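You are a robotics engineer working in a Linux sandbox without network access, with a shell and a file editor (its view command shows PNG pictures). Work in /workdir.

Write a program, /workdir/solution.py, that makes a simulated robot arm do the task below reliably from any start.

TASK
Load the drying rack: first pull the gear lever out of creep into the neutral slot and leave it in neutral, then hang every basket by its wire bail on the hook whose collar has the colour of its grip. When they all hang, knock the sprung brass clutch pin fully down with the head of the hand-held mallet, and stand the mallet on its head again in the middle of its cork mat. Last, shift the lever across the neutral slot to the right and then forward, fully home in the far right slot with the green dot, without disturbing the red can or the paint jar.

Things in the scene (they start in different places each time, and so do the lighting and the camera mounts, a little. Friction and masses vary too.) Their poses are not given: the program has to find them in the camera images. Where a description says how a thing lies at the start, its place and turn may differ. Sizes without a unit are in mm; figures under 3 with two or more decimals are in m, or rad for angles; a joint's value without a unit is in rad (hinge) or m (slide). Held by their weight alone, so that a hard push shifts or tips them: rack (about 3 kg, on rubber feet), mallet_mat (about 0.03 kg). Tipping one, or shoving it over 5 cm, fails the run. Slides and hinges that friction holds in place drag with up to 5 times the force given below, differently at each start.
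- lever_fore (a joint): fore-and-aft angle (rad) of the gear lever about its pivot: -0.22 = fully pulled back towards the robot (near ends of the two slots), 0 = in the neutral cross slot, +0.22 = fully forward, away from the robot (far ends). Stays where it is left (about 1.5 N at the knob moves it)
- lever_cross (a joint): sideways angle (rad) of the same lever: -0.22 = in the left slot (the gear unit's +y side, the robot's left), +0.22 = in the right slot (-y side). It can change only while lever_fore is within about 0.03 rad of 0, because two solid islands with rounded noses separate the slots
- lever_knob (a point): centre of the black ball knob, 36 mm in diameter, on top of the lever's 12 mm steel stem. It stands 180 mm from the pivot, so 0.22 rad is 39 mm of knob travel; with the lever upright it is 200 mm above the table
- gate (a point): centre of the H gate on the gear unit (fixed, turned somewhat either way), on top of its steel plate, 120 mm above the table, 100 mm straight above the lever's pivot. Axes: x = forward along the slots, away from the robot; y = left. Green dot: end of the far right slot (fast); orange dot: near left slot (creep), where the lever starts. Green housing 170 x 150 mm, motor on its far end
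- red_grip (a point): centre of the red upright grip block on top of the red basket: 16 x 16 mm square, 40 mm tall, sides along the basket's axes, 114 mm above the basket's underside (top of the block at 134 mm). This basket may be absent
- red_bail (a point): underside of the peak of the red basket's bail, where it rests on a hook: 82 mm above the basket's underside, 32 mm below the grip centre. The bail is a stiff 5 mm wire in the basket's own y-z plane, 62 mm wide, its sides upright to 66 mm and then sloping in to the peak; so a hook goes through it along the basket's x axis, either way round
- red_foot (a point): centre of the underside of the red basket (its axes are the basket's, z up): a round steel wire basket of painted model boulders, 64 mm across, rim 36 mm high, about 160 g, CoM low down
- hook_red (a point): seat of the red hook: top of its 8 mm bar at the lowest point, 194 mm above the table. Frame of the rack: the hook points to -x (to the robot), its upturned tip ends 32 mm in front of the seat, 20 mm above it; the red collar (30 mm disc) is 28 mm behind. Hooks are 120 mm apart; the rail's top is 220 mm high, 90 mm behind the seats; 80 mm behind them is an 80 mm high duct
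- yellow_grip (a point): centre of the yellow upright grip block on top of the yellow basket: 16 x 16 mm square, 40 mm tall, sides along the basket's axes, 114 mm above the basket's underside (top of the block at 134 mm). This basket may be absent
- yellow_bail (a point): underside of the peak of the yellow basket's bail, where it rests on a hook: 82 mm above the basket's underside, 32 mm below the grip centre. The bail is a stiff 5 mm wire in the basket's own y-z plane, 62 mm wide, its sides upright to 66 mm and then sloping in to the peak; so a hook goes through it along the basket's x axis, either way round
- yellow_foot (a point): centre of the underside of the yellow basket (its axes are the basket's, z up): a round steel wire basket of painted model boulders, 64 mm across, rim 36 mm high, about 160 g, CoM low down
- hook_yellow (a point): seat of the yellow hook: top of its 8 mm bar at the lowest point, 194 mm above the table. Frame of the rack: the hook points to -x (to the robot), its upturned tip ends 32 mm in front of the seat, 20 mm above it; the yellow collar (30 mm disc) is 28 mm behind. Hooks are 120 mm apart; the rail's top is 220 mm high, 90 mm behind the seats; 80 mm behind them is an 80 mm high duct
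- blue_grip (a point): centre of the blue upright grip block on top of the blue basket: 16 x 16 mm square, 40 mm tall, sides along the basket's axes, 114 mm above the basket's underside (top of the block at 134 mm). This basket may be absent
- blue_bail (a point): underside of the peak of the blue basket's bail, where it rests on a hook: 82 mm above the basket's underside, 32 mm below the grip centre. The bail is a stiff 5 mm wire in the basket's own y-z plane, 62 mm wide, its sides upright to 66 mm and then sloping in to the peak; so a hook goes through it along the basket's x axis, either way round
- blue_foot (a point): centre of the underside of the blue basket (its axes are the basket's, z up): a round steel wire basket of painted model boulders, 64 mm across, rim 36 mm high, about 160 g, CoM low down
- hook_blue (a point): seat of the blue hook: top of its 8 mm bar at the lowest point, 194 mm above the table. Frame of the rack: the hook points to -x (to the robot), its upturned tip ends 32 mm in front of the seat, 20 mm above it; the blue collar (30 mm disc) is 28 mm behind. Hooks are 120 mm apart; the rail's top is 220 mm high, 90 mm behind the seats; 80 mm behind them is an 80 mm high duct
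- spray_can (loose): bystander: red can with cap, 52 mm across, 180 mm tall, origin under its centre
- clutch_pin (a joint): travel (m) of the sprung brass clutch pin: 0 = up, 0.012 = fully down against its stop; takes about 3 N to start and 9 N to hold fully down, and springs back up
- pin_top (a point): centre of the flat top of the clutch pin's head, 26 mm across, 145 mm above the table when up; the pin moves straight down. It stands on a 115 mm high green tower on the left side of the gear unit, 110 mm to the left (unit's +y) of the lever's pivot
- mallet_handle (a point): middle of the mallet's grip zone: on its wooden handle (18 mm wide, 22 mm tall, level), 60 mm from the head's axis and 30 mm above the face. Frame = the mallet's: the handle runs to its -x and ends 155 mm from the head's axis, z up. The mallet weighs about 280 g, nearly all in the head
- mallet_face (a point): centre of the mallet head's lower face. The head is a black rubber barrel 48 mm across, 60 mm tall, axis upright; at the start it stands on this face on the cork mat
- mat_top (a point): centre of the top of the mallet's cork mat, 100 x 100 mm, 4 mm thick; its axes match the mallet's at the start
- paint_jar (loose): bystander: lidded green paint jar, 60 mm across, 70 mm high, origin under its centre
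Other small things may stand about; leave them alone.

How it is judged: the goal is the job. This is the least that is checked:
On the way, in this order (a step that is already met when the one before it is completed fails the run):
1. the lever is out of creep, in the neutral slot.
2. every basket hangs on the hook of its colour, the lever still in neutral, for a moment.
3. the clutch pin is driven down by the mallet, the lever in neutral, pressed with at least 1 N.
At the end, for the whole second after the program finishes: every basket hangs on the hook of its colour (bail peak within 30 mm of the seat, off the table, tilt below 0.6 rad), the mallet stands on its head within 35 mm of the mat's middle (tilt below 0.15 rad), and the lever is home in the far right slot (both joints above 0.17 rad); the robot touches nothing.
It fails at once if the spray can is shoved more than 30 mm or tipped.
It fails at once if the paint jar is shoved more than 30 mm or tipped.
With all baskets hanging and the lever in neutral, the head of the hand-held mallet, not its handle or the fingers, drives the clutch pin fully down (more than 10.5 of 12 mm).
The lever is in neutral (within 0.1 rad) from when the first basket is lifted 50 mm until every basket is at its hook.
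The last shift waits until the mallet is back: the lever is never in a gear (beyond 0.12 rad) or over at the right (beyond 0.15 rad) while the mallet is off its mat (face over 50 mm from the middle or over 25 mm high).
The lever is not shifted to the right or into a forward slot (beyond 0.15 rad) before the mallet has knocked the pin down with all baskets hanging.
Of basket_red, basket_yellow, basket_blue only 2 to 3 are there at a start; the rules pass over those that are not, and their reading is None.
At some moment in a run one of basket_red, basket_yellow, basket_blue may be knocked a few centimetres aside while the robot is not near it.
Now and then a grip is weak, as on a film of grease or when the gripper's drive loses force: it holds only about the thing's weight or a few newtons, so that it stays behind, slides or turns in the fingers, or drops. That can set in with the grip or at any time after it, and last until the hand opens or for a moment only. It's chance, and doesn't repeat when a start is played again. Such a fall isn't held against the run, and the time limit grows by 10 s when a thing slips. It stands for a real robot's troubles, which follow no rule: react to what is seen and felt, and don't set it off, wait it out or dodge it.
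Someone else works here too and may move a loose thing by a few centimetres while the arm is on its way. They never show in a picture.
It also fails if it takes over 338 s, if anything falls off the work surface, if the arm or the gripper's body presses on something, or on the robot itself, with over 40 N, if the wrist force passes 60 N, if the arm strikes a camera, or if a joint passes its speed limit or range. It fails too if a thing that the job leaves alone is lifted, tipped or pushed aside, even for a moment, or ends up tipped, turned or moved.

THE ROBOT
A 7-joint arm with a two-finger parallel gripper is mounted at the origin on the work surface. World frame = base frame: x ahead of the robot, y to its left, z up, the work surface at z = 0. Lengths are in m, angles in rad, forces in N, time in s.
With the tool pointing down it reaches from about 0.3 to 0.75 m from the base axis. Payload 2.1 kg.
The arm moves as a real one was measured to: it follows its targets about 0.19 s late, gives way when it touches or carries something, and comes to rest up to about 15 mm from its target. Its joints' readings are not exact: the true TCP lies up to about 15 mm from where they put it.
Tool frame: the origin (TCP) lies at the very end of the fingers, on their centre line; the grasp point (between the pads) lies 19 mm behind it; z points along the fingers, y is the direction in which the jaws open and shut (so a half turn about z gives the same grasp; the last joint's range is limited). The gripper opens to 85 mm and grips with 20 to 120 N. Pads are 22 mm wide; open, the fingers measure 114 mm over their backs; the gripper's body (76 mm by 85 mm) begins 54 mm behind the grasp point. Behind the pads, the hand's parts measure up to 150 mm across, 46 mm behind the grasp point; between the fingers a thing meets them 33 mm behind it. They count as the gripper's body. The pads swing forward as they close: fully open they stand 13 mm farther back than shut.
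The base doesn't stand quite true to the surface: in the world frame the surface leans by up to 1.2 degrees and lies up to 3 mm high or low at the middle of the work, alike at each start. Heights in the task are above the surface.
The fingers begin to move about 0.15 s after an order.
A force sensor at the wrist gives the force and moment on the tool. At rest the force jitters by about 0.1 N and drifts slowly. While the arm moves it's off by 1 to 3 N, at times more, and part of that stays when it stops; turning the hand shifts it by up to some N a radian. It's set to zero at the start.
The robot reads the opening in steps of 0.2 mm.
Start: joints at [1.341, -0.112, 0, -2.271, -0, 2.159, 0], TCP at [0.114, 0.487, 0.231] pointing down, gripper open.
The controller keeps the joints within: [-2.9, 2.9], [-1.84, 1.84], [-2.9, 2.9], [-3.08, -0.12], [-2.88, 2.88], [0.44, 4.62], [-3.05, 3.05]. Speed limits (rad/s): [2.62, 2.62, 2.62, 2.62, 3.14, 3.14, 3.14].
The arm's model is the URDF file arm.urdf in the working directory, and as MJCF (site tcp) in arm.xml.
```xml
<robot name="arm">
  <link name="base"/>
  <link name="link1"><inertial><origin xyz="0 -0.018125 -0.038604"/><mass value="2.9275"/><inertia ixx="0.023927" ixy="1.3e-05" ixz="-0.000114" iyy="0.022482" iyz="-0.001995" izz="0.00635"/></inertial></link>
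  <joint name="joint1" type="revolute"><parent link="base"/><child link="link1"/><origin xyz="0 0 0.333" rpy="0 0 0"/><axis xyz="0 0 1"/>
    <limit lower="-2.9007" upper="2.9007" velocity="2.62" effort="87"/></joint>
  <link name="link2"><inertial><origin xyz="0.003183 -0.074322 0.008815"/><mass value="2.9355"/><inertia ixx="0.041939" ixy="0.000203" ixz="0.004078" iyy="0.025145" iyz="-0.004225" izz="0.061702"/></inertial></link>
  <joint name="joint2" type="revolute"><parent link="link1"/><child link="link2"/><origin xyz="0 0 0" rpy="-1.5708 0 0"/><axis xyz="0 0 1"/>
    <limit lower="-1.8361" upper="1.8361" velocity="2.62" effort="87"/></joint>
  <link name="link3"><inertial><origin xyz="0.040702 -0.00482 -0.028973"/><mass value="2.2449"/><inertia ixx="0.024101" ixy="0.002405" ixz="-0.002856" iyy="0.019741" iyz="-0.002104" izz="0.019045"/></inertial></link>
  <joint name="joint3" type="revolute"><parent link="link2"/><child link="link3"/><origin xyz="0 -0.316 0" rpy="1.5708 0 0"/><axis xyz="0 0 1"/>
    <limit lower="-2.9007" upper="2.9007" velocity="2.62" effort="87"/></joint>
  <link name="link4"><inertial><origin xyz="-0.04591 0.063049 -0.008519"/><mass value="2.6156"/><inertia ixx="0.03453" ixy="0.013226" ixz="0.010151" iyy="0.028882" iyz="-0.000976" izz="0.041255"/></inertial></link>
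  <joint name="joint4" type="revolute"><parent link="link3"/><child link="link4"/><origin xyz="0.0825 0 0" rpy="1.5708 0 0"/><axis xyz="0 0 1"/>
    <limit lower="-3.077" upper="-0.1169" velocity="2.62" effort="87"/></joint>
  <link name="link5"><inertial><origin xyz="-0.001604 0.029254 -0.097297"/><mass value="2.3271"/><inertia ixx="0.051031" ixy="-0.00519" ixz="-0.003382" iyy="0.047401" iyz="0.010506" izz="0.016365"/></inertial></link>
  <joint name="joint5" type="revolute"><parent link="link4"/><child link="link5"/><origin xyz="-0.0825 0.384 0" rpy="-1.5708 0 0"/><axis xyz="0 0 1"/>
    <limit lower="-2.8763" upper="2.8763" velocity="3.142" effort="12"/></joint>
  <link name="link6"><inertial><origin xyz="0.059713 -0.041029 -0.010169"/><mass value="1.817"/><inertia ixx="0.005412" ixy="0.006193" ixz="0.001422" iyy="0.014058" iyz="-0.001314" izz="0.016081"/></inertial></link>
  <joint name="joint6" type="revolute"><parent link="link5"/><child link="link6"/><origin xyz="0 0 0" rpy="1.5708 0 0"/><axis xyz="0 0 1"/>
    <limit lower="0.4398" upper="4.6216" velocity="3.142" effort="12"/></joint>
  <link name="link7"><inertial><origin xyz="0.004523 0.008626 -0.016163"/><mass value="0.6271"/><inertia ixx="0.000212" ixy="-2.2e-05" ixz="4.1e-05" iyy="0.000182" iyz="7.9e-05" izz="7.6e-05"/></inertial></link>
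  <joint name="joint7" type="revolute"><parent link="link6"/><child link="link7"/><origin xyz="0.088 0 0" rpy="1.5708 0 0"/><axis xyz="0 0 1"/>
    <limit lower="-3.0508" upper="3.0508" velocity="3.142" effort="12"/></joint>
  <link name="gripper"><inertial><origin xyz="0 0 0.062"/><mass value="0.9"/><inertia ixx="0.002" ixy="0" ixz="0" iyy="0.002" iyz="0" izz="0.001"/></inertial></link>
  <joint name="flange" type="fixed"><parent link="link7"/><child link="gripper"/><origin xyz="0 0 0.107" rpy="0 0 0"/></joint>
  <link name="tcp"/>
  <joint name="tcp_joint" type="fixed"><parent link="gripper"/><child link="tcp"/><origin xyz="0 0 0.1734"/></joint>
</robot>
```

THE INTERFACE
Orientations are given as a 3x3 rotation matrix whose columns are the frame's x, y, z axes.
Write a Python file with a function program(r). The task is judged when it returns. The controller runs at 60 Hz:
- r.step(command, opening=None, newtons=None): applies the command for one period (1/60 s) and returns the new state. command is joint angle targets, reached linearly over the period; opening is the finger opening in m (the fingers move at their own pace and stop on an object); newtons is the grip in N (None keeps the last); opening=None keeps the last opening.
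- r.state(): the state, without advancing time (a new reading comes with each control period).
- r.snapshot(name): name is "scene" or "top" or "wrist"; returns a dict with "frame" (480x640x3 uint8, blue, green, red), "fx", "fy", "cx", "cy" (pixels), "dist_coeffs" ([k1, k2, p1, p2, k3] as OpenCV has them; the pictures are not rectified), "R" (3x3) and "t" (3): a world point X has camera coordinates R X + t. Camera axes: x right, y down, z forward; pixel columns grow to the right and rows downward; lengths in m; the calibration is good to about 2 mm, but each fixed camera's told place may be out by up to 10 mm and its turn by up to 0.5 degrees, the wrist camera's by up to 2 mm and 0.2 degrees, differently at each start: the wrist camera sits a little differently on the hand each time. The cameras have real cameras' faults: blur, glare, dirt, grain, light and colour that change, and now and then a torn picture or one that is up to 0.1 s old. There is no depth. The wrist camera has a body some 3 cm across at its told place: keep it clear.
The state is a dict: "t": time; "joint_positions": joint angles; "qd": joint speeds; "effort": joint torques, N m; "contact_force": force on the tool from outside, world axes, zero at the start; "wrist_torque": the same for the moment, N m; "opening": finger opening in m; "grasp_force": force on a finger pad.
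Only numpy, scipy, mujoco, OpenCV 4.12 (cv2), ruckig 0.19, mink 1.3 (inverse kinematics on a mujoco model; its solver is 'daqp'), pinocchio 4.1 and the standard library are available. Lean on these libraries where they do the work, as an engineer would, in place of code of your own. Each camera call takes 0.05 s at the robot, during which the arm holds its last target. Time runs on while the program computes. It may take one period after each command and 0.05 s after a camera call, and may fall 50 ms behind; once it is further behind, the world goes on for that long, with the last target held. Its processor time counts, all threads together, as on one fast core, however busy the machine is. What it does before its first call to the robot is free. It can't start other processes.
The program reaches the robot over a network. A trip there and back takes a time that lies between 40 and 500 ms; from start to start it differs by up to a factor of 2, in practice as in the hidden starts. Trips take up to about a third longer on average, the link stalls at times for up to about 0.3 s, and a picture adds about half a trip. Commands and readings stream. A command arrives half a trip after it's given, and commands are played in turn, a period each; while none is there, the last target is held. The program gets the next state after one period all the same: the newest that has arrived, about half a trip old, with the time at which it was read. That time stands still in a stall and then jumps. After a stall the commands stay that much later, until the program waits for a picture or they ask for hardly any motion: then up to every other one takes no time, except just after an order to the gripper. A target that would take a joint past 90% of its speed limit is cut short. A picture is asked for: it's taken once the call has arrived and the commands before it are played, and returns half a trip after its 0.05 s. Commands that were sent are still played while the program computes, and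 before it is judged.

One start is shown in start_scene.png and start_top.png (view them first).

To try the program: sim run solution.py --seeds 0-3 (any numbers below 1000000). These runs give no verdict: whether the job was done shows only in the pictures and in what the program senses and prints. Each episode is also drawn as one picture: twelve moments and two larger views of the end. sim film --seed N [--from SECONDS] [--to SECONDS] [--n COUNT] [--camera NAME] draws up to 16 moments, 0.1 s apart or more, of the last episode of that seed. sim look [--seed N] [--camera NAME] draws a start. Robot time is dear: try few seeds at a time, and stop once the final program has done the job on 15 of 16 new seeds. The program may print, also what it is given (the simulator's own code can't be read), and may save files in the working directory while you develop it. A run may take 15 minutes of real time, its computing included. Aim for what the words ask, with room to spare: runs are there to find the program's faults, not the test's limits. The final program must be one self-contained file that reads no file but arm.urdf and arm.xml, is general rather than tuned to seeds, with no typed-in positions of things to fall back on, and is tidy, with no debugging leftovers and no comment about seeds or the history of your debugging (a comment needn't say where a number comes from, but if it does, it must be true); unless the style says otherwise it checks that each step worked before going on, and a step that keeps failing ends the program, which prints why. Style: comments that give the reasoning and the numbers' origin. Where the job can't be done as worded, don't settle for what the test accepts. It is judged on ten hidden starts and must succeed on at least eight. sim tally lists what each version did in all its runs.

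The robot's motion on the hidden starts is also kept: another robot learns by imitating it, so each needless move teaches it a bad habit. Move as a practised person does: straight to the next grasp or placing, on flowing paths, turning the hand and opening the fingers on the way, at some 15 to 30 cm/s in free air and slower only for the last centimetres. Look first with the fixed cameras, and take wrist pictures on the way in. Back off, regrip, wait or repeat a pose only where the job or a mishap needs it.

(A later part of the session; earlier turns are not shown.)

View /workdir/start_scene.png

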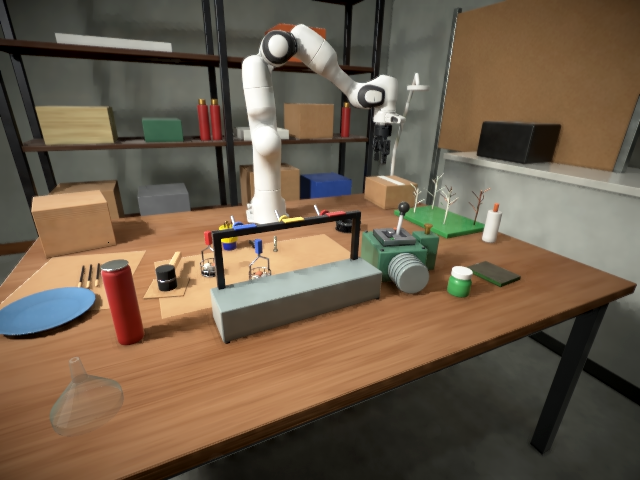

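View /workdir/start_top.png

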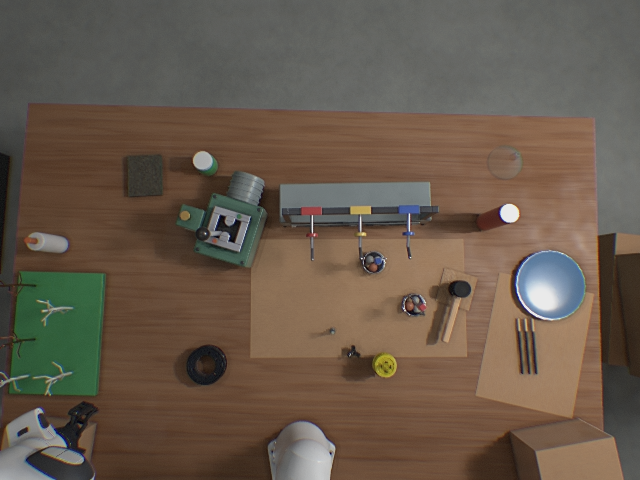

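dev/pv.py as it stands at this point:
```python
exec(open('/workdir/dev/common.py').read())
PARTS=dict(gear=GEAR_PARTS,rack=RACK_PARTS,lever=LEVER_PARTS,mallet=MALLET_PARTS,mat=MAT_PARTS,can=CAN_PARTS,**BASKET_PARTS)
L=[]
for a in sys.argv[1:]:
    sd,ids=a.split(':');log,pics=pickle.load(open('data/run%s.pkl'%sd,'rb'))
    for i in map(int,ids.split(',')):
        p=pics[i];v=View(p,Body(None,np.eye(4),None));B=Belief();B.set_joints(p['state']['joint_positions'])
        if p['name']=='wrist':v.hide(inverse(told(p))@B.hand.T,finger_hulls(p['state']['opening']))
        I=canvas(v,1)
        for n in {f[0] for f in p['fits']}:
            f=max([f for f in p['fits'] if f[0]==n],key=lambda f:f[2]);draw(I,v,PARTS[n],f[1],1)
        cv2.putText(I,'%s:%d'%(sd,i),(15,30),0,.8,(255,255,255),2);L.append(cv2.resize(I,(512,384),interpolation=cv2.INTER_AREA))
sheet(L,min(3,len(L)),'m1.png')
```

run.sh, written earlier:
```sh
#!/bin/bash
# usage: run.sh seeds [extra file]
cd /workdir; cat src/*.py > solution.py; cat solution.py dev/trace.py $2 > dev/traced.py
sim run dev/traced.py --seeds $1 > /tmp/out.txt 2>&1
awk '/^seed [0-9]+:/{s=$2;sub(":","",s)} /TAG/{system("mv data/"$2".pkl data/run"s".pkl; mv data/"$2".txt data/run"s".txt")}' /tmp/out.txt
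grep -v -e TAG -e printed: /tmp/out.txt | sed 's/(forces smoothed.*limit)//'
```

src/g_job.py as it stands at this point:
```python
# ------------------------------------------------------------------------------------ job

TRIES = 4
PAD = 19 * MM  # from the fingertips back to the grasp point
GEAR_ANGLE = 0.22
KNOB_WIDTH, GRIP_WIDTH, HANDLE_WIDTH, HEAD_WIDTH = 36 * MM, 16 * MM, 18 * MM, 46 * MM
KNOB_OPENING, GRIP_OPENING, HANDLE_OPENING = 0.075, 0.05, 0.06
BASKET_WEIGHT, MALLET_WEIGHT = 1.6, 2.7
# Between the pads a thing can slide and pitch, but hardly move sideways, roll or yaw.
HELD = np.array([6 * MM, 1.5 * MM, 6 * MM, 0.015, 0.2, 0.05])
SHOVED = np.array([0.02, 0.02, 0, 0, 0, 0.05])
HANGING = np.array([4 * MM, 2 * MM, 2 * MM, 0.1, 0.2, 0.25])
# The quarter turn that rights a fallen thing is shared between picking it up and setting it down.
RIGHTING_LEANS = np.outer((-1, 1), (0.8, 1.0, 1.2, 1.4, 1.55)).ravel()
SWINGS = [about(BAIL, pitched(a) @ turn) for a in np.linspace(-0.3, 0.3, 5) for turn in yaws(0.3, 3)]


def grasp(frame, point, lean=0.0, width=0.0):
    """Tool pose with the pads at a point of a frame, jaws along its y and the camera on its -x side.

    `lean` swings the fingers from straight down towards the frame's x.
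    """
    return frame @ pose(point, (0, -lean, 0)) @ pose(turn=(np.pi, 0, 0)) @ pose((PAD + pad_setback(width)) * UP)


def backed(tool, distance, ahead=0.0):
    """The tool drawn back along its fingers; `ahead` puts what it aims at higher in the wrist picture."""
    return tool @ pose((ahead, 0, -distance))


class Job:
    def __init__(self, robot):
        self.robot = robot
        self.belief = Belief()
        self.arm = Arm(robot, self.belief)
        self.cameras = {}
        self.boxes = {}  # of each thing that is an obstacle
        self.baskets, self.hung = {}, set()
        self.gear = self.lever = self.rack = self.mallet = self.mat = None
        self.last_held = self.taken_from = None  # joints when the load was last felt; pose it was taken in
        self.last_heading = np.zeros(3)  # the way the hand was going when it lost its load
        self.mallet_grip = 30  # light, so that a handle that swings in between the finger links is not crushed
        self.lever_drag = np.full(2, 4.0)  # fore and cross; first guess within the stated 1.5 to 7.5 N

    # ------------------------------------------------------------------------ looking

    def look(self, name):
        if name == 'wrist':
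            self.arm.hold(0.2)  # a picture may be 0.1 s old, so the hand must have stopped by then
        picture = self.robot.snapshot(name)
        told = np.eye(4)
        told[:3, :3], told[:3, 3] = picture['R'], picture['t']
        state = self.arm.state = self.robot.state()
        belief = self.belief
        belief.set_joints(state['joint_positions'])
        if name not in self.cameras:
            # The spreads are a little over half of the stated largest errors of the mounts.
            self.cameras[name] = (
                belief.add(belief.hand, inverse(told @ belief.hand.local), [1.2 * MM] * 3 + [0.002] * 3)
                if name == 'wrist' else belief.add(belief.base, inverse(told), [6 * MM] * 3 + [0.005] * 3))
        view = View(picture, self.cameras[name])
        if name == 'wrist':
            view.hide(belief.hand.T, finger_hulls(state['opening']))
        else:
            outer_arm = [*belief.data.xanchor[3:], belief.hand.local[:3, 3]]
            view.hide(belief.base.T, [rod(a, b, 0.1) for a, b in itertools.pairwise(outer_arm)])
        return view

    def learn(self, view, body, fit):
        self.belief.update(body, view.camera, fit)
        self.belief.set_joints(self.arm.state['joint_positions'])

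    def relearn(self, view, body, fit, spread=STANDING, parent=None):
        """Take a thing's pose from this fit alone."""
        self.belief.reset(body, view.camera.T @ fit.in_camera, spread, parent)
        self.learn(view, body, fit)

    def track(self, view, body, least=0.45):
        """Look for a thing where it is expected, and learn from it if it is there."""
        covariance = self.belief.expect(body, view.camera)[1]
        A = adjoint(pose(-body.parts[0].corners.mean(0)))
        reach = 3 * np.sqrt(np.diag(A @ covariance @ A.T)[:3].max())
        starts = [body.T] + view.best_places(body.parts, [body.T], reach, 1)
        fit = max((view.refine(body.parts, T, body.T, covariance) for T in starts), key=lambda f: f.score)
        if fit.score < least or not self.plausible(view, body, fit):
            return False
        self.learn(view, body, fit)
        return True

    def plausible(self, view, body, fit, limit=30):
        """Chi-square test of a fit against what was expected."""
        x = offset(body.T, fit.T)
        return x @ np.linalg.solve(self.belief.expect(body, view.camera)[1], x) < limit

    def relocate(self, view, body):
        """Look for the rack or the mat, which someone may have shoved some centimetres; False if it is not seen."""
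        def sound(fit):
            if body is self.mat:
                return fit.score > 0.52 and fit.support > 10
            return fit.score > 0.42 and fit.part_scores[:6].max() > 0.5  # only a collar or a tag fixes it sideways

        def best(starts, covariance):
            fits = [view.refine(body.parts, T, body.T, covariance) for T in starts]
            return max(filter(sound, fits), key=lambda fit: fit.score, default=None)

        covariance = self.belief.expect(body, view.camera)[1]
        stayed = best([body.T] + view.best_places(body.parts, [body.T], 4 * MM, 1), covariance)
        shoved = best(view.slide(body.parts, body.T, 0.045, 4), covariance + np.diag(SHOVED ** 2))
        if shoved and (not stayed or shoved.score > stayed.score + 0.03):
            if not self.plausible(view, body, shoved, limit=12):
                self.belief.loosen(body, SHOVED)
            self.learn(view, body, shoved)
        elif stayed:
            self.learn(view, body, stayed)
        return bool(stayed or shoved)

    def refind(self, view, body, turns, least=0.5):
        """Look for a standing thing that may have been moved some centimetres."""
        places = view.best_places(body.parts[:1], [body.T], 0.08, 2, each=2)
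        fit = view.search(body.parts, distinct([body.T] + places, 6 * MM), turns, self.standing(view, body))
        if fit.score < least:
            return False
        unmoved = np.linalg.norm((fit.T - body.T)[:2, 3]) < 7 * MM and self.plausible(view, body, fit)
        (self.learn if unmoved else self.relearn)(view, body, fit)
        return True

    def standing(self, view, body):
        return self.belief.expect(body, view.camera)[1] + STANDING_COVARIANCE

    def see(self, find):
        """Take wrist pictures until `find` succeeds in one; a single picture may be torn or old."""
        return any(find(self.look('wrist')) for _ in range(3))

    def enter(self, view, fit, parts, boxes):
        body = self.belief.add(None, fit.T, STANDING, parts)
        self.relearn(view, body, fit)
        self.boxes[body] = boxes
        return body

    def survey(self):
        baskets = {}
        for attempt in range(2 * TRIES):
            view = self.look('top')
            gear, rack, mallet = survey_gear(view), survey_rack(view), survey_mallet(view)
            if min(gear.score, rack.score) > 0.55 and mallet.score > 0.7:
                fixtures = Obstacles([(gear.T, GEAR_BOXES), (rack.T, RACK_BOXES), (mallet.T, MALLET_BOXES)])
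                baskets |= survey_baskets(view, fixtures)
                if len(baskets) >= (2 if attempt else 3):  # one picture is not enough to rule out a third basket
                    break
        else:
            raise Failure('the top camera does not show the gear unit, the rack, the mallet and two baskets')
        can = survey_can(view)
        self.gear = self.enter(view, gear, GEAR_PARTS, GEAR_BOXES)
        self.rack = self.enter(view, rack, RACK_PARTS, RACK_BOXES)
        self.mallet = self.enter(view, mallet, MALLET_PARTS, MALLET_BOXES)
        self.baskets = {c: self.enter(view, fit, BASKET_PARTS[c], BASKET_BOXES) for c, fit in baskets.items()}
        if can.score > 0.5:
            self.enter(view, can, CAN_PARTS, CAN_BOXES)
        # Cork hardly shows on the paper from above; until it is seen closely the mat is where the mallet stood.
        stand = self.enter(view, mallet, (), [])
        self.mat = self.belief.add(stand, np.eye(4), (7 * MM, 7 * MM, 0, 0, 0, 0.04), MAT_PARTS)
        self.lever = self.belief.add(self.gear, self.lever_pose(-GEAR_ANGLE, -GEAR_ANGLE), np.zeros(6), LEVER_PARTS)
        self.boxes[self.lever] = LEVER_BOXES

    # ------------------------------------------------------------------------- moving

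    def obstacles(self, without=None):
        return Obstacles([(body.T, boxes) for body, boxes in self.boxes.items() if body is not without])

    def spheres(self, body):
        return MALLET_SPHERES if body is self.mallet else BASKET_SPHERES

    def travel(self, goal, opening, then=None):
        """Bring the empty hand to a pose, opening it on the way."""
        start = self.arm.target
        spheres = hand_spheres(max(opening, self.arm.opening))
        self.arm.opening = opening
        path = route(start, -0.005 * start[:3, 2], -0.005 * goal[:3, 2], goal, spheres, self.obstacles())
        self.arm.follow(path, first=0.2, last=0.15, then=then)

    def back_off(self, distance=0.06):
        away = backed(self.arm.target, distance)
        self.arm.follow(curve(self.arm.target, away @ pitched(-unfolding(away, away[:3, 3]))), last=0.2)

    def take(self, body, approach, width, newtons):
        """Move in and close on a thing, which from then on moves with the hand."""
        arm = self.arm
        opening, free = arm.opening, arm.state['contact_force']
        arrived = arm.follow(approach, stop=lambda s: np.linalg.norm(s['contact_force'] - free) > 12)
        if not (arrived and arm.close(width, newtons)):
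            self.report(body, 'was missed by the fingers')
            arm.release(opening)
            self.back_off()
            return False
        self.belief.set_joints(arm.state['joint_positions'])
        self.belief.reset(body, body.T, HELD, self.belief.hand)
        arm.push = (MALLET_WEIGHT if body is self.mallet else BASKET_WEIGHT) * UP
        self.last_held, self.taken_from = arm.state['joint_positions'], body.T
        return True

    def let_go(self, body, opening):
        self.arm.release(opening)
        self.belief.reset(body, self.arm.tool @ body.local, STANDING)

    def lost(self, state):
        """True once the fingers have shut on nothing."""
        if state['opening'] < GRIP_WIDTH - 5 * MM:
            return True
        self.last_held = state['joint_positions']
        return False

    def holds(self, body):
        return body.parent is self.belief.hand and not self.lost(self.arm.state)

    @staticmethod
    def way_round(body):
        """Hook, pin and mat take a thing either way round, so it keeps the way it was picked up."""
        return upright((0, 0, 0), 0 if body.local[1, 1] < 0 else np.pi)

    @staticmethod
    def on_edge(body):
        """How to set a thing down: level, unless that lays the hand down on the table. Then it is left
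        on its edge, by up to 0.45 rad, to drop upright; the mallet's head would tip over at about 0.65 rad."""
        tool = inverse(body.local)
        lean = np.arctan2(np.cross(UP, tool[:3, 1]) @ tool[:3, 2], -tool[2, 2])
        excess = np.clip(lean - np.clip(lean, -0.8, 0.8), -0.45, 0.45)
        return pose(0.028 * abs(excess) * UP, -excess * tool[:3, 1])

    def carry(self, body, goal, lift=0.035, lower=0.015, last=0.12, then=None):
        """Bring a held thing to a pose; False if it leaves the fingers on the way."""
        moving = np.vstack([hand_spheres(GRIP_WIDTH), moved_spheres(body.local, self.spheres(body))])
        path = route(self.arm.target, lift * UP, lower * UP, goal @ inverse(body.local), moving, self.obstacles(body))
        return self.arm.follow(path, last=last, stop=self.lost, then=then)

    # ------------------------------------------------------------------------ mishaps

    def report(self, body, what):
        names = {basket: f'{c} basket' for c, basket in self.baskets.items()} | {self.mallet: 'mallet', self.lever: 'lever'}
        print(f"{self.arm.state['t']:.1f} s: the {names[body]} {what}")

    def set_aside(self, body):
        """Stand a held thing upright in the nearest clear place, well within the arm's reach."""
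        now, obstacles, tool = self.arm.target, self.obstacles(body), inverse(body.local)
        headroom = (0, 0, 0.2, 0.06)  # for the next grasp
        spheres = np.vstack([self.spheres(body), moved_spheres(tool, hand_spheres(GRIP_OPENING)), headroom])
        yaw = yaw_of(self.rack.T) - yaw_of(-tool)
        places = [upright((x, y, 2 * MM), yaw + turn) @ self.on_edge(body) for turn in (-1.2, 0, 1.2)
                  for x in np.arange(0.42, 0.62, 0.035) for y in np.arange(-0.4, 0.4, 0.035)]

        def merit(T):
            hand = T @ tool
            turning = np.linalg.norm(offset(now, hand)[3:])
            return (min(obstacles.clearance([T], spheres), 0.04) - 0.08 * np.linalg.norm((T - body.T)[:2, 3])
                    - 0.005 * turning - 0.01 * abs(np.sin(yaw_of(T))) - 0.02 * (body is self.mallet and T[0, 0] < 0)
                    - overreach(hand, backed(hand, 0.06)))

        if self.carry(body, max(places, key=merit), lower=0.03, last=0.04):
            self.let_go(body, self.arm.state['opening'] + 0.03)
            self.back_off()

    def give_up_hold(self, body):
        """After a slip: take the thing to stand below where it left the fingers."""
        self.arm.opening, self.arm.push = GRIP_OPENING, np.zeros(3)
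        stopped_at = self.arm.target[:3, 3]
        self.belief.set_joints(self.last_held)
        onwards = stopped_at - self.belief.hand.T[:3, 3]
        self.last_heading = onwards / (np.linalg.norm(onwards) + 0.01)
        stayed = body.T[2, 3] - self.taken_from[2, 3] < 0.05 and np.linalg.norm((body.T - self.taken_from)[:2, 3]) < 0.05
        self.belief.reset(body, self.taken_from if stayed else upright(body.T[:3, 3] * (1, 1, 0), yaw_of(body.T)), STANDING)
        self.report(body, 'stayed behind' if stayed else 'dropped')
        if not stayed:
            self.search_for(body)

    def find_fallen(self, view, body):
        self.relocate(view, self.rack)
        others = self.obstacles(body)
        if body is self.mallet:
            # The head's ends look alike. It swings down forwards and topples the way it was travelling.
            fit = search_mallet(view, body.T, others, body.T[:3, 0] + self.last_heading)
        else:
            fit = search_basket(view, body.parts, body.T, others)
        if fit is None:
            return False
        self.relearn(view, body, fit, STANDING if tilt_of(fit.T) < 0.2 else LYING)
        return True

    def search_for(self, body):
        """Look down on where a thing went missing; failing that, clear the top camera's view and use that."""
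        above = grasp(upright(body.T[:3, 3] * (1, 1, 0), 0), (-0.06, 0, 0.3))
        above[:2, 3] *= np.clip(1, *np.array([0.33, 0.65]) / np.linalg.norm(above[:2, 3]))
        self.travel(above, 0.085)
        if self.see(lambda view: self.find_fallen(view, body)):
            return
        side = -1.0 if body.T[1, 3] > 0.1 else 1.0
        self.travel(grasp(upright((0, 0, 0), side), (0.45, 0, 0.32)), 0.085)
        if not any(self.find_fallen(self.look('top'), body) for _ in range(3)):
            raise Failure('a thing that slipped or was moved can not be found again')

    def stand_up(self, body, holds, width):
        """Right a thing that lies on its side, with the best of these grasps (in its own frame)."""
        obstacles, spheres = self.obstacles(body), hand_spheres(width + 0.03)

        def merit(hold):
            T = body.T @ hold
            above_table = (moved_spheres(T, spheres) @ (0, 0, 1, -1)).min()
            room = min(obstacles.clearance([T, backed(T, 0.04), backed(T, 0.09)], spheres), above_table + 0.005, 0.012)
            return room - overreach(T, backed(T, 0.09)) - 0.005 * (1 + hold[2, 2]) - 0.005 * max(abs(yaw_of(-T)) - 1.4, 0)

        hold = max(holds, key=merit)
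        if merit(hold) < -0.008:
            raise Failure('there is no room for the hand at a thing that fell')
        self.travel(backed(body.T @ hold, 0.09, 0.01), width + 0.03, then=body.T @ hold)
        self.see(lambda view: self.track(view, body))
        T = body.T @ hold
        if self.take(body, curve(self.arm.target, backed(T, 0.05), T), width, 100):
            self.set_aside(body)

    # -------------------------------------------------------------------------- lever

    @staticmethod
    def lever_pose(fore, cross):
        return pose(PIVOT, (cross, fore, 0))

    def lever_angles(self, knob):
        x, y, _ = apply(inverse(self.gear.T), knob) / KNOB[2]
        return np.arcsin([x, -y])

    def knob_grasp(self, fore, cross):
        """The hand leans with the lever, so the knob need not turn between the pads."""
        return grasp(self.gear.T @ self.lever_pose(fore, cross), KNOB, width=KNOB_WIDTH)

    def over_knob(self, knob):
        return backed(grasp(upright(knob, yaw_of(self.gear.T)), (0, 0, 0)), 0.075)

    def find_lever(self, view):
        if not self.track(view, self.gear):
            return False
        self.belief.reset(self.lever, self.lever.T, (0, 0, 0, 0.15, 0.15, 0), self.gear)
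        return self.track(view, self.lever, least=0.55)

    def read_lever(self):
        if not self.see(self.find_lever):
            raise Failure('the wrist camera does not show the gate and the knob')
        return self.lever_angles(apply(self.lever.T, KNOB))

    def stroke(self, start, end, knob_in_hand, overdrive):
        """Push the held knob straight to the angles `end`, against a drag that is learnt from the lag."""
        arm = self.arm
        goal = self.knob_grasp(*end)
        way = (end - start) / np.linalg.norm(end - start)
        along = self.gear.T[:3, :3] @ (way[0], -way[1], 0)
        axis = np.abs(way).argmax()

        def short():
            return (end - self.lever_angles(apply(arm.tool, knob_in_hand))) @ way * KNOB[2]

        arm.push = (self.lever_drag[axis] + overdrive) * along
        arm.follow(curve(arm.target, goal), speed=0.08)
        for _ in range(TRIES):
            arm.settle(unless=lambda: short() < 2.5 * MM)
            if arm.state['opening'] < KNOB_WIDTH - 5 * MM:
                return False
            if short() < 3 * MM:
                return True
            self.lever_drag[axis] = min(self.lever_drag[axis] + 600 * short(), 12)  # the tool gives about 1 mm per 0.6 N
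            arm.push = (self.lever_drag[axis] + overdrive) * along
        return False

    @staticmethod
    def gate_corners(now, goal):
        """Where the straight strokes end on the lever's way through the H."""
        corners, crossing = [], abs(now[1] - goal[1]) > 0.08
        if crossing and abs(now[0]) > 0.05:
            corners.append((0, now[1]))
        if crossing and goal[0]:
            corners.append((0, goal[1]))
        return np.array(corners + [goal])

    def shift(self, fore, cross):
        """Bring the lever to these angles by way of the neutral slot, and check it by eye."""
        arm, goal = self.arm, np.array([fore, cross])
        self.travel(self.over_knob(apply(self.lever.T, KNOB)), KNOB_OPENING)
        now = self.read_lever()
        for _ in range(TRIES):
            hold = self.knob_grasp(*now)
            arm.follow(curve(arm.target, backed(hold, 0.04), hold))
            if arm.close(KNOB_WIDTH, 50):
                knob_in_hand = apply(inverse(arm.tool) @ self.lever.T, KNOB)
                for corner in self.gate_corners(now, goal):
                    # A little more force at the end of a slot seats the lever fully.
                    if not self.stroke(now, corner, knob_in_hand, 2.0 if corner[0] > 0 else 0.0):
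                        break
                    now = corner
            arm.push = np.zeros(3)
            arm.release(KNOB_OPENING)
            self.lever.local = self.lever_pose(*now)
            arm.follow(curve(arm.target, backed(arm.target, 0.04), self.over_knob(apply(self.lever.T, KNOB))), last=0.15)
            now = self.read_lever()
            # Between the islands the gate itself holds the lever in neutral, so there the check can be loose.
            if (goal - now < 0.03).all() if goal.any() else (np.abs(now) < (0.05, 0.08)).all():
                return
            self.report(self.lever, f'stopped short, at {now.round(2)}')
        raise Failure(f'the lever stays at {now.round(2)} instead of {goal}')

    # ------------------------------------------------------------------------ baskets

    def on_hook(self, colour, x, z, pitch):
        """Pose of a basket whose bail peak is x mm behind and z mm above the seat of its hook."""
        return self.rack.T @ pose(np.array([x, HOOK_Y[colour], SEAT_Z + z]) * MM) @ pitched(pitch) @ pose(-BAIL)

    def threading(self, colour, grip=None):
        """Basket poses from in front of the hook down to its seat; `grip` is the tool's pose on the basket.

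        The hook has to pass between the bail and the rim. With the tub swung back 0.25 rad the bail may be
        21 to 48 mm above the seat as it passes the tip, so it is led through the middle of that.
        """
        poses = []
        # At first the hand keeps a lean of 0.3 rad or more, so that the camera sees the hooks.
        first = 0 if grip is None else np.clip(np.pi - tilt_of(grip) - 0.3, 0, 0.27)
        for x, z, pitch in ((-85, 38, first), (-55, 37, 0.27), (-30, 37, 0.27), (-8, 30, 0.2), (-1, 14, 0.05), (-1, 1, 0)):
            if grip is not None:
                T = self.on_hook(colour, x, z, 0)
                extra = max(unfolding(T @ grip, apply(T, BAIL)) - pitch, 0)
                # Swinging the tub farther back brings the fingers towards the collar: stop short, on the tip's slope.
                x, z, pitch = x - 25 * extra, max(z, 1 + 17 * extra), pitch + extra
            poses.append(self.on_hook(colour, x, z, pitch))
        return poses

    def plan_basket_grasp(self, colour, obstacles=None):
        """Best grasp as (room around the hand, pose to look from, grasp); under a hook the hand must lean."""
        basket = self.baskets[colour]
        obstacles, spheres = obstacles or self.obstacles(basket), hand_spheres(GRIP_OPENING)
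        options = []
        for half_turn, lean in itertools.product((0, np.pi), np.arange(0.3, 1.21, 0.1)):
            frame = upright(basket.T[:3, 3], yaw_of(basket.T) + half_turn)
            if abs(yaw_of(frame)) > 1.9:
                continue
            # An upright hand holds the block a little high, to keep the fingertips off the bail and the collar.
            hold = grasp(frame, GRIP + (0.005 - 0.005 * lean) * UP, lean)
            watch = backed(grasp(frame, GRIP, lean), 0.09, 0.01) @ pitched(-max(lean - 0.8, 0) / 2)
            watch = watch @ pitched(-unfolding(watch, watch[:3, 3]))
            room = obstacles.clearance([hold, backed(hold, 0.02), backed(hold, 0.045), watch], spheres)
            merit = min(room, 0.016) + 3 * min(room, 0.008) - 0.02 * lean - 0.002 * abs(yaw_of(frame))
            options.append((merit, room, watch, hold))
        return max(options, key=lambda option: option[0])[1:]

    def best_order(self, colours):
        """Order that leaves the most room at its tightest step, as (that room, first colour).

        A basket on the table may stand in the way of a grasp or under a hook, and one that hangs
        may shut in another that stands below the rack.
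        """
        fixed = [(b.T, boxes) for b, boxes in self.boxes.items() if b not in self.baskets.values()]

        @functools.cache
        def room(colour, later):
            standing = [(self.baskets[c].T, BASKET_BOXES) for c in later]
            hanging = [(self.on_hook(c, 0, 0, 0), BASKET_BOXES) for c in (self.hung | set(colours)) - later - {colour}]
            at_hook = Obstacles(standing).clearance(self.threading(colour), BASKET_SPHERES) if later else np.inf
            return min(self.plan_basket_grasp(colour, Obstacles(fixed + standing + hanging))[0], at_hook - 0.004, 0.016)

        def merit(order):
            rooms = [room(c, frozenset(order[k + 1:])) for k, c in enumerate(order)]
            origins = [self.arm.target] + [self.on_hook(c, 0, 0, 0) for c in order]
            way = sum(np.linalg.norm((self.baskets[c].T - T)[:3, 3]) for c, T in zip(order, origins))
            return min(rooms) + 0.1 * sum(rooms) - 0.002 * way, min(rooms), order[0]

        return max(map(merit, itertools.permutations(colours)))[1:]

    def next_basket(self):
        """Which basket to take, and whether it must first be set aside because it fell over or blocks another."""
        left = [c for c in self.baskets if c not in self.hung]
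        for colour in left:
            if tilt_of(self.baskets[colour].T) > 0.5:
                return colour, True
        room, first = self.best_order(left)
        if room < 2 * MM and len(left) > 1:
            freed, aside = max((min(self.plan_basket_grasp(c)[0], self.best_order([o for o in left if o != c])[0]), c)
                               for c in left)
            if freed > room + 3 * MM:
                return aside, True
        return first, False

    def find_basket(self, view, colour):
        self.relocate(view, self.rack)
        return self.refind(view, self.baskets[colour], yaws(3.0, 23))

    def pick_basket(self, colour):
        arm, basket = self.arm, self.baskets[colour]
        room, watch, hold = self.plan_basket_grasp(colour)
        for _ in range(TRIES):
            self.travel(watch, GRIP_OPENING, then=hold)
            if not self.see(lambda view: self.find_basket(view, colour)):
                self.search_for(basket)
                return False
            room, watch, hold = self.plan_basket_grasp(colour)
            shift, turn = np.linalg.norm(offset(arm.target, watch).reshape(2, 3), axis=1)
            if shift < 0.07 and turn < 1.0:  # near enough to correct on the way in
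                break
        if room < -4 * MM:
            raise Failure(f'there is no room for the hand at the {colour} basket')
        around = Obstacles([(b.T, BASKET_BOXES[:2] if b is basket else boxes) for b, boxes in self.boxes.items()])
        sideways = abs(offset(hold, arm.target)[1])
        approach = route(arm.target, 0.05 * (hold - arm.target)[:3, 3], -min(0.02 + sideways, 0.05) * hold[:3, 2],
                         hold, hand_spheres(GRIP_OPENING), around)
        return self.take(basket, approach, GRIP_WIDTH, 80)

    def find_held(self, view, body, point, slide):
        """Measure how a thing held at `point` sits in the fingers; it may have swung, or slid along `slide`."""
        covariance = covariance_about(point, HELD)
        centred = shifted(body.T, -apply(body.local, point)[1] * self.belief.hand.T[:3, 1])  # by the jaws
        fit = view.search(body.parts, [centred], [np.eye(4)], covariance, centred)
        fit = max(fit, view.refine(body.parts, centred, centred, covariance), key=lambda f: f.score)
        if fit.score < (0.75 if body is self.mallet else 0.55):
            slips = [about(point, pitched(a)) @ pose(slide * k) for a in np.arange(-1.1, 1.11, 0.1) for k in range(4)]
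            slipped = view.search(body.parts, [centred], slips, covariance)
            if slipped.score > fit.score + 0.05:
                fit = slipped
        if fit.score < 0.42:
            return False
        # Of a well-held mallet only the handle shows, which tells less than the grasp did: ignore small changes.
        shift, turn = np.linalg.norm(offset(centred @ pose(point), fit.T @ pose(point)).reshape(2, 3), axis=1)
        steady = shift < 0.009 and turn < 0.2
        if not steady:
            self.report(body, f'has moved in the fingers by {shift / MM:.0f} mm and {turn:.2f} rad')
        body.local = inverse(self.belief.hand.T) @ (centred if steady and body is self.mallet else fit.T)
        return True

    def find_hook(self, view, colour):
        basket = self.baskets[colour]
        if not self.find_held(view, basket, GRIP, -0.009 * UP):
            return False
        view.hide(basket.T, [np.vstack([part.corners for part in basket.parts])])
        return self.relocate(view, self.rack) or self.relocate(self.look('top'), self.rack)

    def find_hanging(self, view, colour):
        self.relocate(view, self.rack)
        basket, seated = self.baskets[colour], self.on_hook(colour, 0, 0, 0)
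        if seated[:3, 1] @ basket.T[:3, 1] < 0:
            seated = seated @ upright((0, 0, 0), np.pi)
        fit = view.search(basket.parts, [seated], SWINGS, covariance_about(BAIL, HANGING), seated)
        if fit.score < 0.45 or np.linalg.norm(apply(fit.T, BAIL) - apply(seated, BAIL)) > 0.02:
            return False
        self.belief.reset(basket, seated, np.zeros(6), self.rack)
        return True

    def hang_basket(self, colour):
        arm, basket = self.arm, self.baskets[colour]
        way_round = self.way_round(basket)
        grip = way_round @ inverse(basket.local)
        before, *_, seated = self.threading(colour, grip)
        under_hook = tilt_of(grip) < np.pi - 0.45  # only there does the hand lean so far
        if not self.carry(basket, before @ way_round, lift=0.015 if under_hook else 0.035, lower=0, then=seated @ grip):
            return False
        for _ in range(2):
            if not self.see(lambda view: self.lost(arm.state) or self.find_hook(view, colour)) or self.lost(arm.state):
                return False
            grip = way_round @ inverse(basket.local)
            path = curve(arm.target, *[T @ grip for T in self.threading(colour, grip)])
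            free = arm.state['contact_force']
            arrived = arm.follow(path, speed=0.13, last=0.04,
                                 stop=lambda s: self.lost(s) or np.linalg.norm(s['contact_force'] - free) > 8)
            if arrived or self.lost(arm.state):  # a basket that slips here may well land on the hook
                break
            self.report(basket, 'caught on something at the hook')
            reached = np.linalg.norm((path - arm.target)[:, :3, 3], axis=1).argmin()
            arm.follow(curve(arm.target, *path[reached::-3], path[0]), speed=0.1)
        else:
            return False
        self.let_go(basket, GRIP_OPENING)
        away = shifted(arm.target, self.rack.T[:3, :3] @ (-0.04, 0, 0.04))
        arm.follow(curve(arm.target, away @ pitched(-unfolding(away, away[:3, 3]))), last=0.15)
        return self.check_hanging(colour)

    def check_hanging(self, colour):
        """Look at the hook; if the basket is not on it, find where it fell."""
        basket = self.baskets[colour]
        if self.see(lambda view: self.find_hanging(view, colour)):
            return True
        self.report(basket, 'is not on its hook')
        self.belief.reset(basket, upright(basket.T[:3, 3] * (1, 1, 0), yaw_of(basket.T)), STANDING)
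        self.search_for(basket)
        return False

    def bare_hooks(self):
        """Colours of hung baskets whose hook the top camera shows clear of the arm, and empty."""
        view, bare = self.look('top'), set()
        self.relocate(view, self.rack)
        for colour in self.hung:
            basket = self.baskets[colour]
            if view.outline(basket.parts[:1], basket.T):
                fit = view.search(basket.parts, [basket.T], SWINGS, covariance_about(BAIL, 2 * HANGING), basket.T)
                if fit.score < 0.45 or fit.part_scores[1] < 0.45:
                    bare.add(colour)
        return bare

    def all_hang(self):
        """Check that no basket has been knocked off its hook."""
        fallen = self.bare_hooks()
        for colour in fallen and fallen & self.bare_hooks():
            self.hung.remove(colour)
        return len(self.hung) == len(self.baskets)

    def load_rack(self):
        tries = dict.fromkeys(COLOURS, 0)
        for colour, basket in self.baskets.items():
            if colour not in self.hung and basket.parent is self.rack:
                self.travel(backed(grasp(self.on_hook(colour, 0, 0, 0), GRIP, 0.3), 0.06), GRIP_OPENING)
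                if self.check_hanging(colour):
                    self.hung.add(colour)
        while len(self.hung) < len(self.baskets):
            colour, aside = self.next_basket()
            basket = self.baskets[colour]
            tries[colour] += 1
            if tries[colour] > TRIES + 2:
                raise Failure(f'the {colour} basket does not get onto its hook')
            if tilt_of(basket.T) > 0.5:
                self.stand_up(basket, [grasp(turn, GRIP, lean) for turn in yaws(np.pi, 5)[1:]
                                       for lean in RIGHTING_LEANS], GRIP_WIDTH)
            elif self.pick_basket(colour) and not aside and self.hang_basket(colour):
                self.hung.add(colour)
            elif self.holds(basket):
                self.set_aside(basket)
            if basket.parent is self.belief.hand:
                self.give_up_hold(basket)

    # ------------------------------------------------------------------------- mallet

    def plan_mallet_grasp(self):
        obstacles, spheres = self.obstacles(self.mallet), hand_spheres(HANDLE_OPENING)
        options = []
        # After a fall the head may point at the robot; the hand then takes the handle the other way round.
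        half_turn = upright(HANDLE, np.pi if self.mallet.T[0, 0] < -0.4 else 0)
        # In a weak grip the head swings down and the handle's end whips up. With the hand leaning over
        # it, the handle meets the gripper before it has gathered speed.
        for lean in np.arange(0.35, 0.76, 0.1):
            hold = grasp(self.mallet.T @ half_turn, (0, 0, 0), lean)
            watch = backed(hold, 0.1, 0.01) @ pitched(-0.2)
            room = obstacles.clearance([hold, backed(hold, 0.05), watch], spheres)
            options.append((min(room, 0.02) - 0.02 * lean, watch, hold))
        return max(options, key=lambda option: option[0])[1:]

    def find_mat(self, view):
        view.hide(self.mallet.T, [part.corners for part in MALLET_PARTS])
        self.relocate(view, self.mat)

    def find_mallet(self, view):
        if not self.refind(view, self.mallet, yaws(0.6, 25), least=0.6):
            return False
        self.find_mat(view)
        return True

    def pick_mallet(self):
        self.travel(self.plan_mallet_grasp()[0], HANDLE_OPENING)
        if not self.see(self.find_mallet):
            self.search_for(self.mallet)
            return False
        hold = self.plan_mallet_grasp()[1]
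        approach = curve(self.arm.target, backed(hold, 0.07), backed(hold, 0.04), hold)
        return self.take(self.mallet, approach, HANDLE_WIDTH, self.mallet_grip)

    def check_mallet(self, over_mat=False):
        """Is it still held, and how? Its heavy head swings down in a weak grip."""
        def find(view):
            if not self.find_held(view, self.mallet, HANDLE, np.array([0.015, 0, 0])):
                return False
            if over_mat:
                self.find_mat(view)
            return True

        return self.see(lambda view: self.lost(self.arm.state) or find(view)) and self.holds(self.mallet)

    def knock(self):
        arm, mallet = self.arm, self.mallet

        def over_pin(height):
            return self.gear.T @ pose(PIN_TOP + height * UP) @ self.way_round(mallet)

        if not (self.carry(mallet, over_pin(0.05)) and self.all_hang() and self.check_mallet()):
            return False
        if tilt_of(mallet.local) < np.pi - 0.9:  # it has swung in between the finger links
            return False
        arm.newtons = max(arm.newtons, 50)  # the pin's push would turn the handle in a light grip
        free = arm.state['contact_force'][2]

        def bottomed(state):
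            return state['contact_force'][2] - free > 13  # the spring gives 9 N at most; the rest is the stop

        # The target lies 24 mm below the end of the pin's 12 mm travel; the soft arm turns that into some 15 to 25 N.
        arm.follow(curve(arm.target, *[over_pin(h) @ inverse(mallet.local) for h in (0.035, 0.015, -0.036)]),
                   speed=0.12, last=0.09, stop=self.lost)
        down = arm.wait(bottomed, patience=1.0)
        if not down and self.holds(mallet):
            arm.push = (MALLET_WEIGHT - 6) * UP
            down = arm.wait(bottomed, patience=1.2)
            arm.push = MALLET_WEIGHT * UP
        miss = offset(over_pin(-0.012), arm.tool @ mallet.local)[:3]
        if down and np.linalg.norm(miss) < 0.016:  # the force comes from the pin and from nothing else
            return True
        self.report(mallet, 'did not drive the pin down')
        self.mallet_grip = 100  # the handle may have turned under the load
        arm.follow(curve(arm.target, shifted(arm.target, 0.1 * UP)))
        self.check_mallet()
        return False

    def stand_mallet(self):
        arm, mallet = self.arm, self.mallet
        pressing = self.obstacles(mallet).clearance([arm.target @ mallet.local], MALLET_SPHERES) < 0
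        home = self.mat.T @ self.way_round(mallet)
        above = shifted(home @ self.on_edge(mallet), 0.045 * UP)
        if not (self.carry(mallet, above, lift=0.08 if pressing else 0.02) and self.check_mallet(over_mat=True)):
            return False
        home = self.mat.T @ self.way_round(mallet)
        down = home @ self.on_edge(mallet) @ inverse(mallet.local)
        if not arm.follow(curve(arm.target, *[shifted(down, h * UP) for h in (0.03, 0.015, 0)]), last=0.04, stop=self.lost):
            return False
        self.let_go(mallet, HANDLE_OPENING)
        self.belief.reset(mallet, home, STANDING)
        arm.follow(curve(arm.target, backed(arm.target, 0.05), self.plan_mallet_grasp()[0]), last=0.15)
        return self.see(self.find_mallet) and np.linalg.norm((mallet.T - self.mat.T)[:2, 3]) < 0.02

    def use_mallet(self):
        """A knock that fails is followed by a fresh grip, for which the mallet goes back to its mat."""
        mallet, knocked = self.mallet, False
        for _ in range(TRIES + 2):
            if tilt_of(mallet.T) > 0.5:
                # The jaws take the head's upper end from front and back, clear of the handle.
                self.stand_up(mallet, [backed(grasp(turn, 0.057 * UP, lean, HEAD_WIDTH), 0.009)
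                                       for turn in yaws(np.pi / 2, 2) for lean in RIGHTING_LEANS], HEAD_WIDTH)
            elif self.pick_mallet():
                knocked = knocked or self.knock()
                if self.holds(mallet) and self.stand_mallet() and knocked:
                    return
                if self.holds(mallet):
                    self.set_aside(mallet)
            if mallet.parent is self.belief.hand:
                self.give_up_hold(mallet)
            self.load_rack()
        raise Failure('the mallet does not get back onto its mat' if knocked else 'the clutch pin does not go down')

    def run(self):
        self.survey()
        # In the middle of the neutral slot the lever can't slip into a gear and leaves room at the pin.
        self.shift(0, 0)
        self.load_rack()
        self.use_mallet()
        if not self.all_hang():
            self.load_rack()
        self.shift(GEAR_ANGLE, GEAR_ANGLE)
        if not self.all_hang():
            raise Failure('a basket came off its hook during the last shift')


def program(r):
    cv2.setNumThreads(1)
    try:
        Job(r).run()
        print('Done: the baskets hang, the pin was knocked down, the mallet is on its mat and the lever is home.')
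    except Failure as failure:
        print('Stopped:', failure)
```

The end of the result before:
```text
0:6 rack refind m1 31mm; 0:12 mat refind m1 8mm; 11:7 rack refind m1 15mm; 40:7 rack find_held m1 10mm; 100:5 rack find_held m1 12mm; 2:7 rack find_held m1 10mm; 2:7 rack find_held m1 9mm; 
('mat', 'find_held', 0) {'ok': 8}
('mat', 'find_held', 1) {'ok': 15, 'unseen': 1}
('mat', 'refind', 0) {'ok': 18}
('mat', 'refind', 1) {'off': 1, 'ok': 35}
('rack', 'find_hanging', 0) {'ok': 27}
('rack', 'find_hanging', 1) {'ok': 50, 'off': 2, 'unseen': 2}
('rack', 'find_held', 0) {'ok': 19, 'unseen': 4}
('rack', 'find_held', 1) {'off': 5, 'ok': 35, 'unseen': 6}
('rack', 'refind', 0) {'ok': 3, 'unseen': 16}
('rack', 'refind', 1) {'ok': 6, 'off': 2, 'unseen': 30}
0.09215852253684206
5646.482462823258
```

```bash
cd /workdir; export OMP_NUM_THREADS=1; python - <<'E'
exec(open('dev/ed.py').read())
edit('src/g_job.py',("""        shoved = best(view.slide(body.parts, body.T, 0.045, 4), covariance + np.diag(SHOVED ** 2))
        if shoved and (not stayed or shoved.score > stayed.score + 0.03):
""","""        loose = covariance + np.diag(SHOVED ** 2)
        shoved = best(view.slide(body.parts, body.T, 0.045, 4), loose)
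        if shoved and (not stayed or shoved.score > stayed.score + 0.03):
            turned = [T for turn in yaws(0.06, 5) for T in view.slide(body.parts, shoved.T @ turn, 0.025, 2)]
            shoved = best([shoved.T] + turned, loose)
"""))
E
python dev/t6.py | grep -v "0) {'ok': [0-9]*}"; dev/run.sh 211,215 | grep -v drawn; for s in 211 215; do echo == $s; grep -E "relocate|find_h|False" data/run$s.txt | sed 's/  */ /g' | cut -c1-100; done
```

```text
0:6 rack refind m1 32mm; 11:7 rack refind m1 18mm; 40:7 rack find_held m1 11mm; 77:7 rack find_held m1 9mm; 77:7 rack find_held m1 8mm; 2:7 rack find_held m1 12mm; 2:7 rack find_held m1 10mm; 
('mat', 'find_held', 1) {'ok': 15, 'unseen': 1}
('mat', 'refind', 1) {'ok': 36}
('rack', 'find_hanging', 1) {'ok': 51, 'unseen': 2, 'off': 1}
('rack', 'find_held', 0) {'ok': 19, 'unseen': 4}
('rack', 'find_held', 1) {'off': 8, 'ok': 32, 'unseen': 6}
('rack', 'refind', 0) {'ok': 3, 'unseen': 16}
('rack', 'refind', 1) {'off': 4, 'ok': 4, 'unseen': 30}
0.1747056123192984
seed 211: ran (65.84 s, 4.74 s of it while the program computed)
  peaks : {'wrist_N': 14.19, 'joint_speed': 0.46}; upsets: ['rack was moved 22 mm at 14.7 s', 'basket_blue knocked at 28.0 s']
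    42.7 s: the mallet has moved in the fingers by 14 mm and 0.04 rad
    64.3 DONE
seed 215: ran (63.5 s, 4.47 s of it while the program computed)
  peaks : {'wrist_N': 17.08, 'joint_speed': 0.44}; upsets: ['rack was moved 25 mm at 14.3 s', 'basket_yellow knocked at 46.3 s']
    62.0 DONE
2 run
== 211
13.3 relocate rack -> False pic4 0.62 d[ 0. -0. -0.] r[0. 0. 0.]
17.2 find_held blue -> True pic5 0.68 d[-0.6 -0.2 0.8] r[-0. -0.02 -0. ]
17.5 relocate rack -> True pic5 0.56 d[21.5 14.2 0.5] r[ 0. -0. 0.01]
21.1 relocate rack -> True pic6 0.52 d[-1.4 -0.1 0.9] r[0. 0. 0.01]
21.1 find_hanging blue -> True pic6 0.64 bail [-1.1 -0.6 1.4] r[-0.01 0.01 -0.01]
23.9 relocate rack -> True pic7 0.54 d[17. 17.6 -1.9] r[0. 0. 0.03]
28.7 find_held yellow -> True pic8 0.66 d[-2.7 -2.1 1. ] r[-0. -0.03 -0.01]
28.8 relocate rack -> False pic8 0.41 d[ 0. -0. 0.] r[0. 0. 0.]
29.6 relocate rack -> True pic9 0.77 d[-19.8 -19.1 -0. ] r[-0. 0. -0.04]
33.0 relocate rack -> True pic10 0.48 d[3. 0.3 0.4] r[-0. 0. 0.01]
33.0 find_hanging yellow -> True pic10 0.63 bail [ 0.3 -0.4 1.6] r[-0.02 0. -0. ]
35.7 relocate mat -> True pic11 0.58 d[-10.7 -2.9 0.1] r[-0. 0. -0.01]
42.0 relocate rack -> True pic12 0.74 d[-0.3 0. -0.8] r[-0. 0. -0.]
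42.7 find_held mallet -> True pic13 0.84 d[14. -0.9 -2.4] r[-0. -0.04 0. ]
50.2 find_held mallet -> True pic14 0.90 d[-0. 2.4 0. ] r[0. 0. 0.]
50.2 relocate mat -> True pic14 0.60 d[ 1.1 -1. 0.7] r[ 0. -0. -0.]
53.4 relocate mat -> True pic15 0.61 d[0. 0.3 0.1] r[ 0. -0. -0.]
54.0 relocate rack -> True pic16 0.75 d[-0.1 -0. -0.4] r[-0. 0. -0.]
64.2 relocate rack -> True pic19 0.75 d[-0. -0. -0.2] r[-0. 0. -0.]
== 215
12.9 relocate rack -> False pic4 0.33 d[0. 0. 0.] r[0. 0. 0.]
17.3 find_held blue -> True pic5 0.60 d[-2.3 1. 1.3] r[-0. -0.03 -0.02]
17.6 relocate rack -> True pic5 0.64 d[-11.9 26.8 1.9] r[0. 0. 0.01]
21.0 relocate rack -> True pic6 0.58 d[-0.3 -0. 0.7] r[0. 0. 0.]
21.0 find_hanging blue -> True pic6 0.60 bail [0.7 0.2 0.1] r[-0. -0.01 -0.01]
23.3 relocate rack -> False pic7 0.00 d[-0. 0. -0.] r[0. 0. 0.]
27.8 find_held yellow -> True pic8 0.61 d[-0.5 2.5 -0.6] r[-0.01 -0.02 0.02]
28.1 relocate rack -> True pic8 0.51 d[ 0.7 -0.2 0.7] r[0. 0. 0.]
31.5 relocate rack -> True pic9 0.55 d[0.4 0.1 0. ] r[-0. 0. -0.]
31.6 find_hanging yellow -> True pic9 0.57 bail [ 0.2 -0.1 0.3] r[-0. -0.01 -0.02]
34.5 relocate mat -> True pic10 0.88 d[4.5 6.2 0.2] r[-0. -0. 0.01]
41.1 relocate rack -> True pic11 0.81 d[-0.2 -0.1 -0.7] r[ 0. 0. -0.]
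41.7 find_held mallet -> True pic12 0.89 d[-0. 2.3 -0. ] r[0. 0. 0.]
48.2 find_held mallet -> True pic13 0.87 d[-0. 0. 0.] r[0. 0. 0.]
48.2 relocate mat -> True pic13 0.82 d[-0.1 0.7 0.1] r[ 0. -0. -0.]
51.1 relocate mat -> True pic14 0.87 d[ 0.7 -0.3 0. ] r[-0. -0. -0.]
51.5 relocate rack -> True pic15 0.82 d[ 0. -0. -0.3] r[-0. 0. -0.]
62.0 relocate rack -> True pic18 0.81 d[ 0. -0. -0.3] r[-0. 0. -0.]
```

```bash
cd /workdir; export OMP_NUM_THREADS=1; grep -E "knock|stand_mallet" data/run211.txt; python - <<'E'
exec(open('dev/ed.py').read())
edit('src/g_job.py',("""        loose = covariance + np.diag(SHOVED ** 2)
        shoved = best(view.slide(body.parts, body.T, 0.045, 4), loose)
""","        shoved = best(view.slide(body.parts, body.T, 0.045, 4), covariance + np.diag(SHOVED ** 2))\n"),
("""            turned = [T for turn in yaws(0.06, 5) for T in view.slide(body.parts, shoved.T @ turn, 0.025, 2)]
            shoved = best([shoved.T] + turned, loose)
""",""),
("""                self.belief.loosen(body, SHOVED)
""","""                if body is self.rack and view.camera.parent is self.belief.hand:
                    return False  # the wrist camera sees too little of the rack to be believed in this
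                self.belief.loosen(body, SHOVED)
"""),
("    def refind(self",'''    def find_rack(self, view):
        """Confirm the rack's place in a wrist picture, or else find it anew from above."""
        if self.relocate(view, self.rack):
            return True
        seen = self.relocate(self.look('top'), self.rack)
        return self.relocate(view, self.rack) or seen

    def refind(self'''),
("return self.relocate(view, self.rack) or self.relocate(self.look('top'), self.rack)","return self.find_rack(view)"),
("        self.relocate(view, self.rack)\n        basket, seated","        self.find_rack(view)\n        basket, seated"),
("""        self.relocate(view, self.rack)
        return self.refind(view, self.baskets[colour], yaws(3.0, 23))""","""        basket = self.baskets[colour]
        if offset(self.rack.T, basket.T)[0] > -0.1:  # the hand will pass close to the hooks
            self.find_rack(view)
        return self.refind(view, basket, yaws(3.0, 23))"""))
E
python dev/pv.py 211:11,13,14; grep -h "find_held mallet" data/run*.txt | awk '{printf $7" "}'
```

View /workdir/m1.png

```text
45.4 knock -> True face [  7.    0.4 -14.6] r[ 0.   -0.03  0.  ] F[-4.469 -2.628 12.654]
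53.4 stand_mallet -> True [-8.3 -0.4 -0.6] r[0. 0. 0.]
0.80 0.84 0.95 0.81 0.88 0.71 0.88 0.86 0.93 0.96 0.88 0.89 0.76 0.94 0.85 0.86 0.85 0.84 0.90 0.89 0.87 0.91 0.96 0.90 0.77 0.92 0.94 0.84 0.69 0.82 0.92
```

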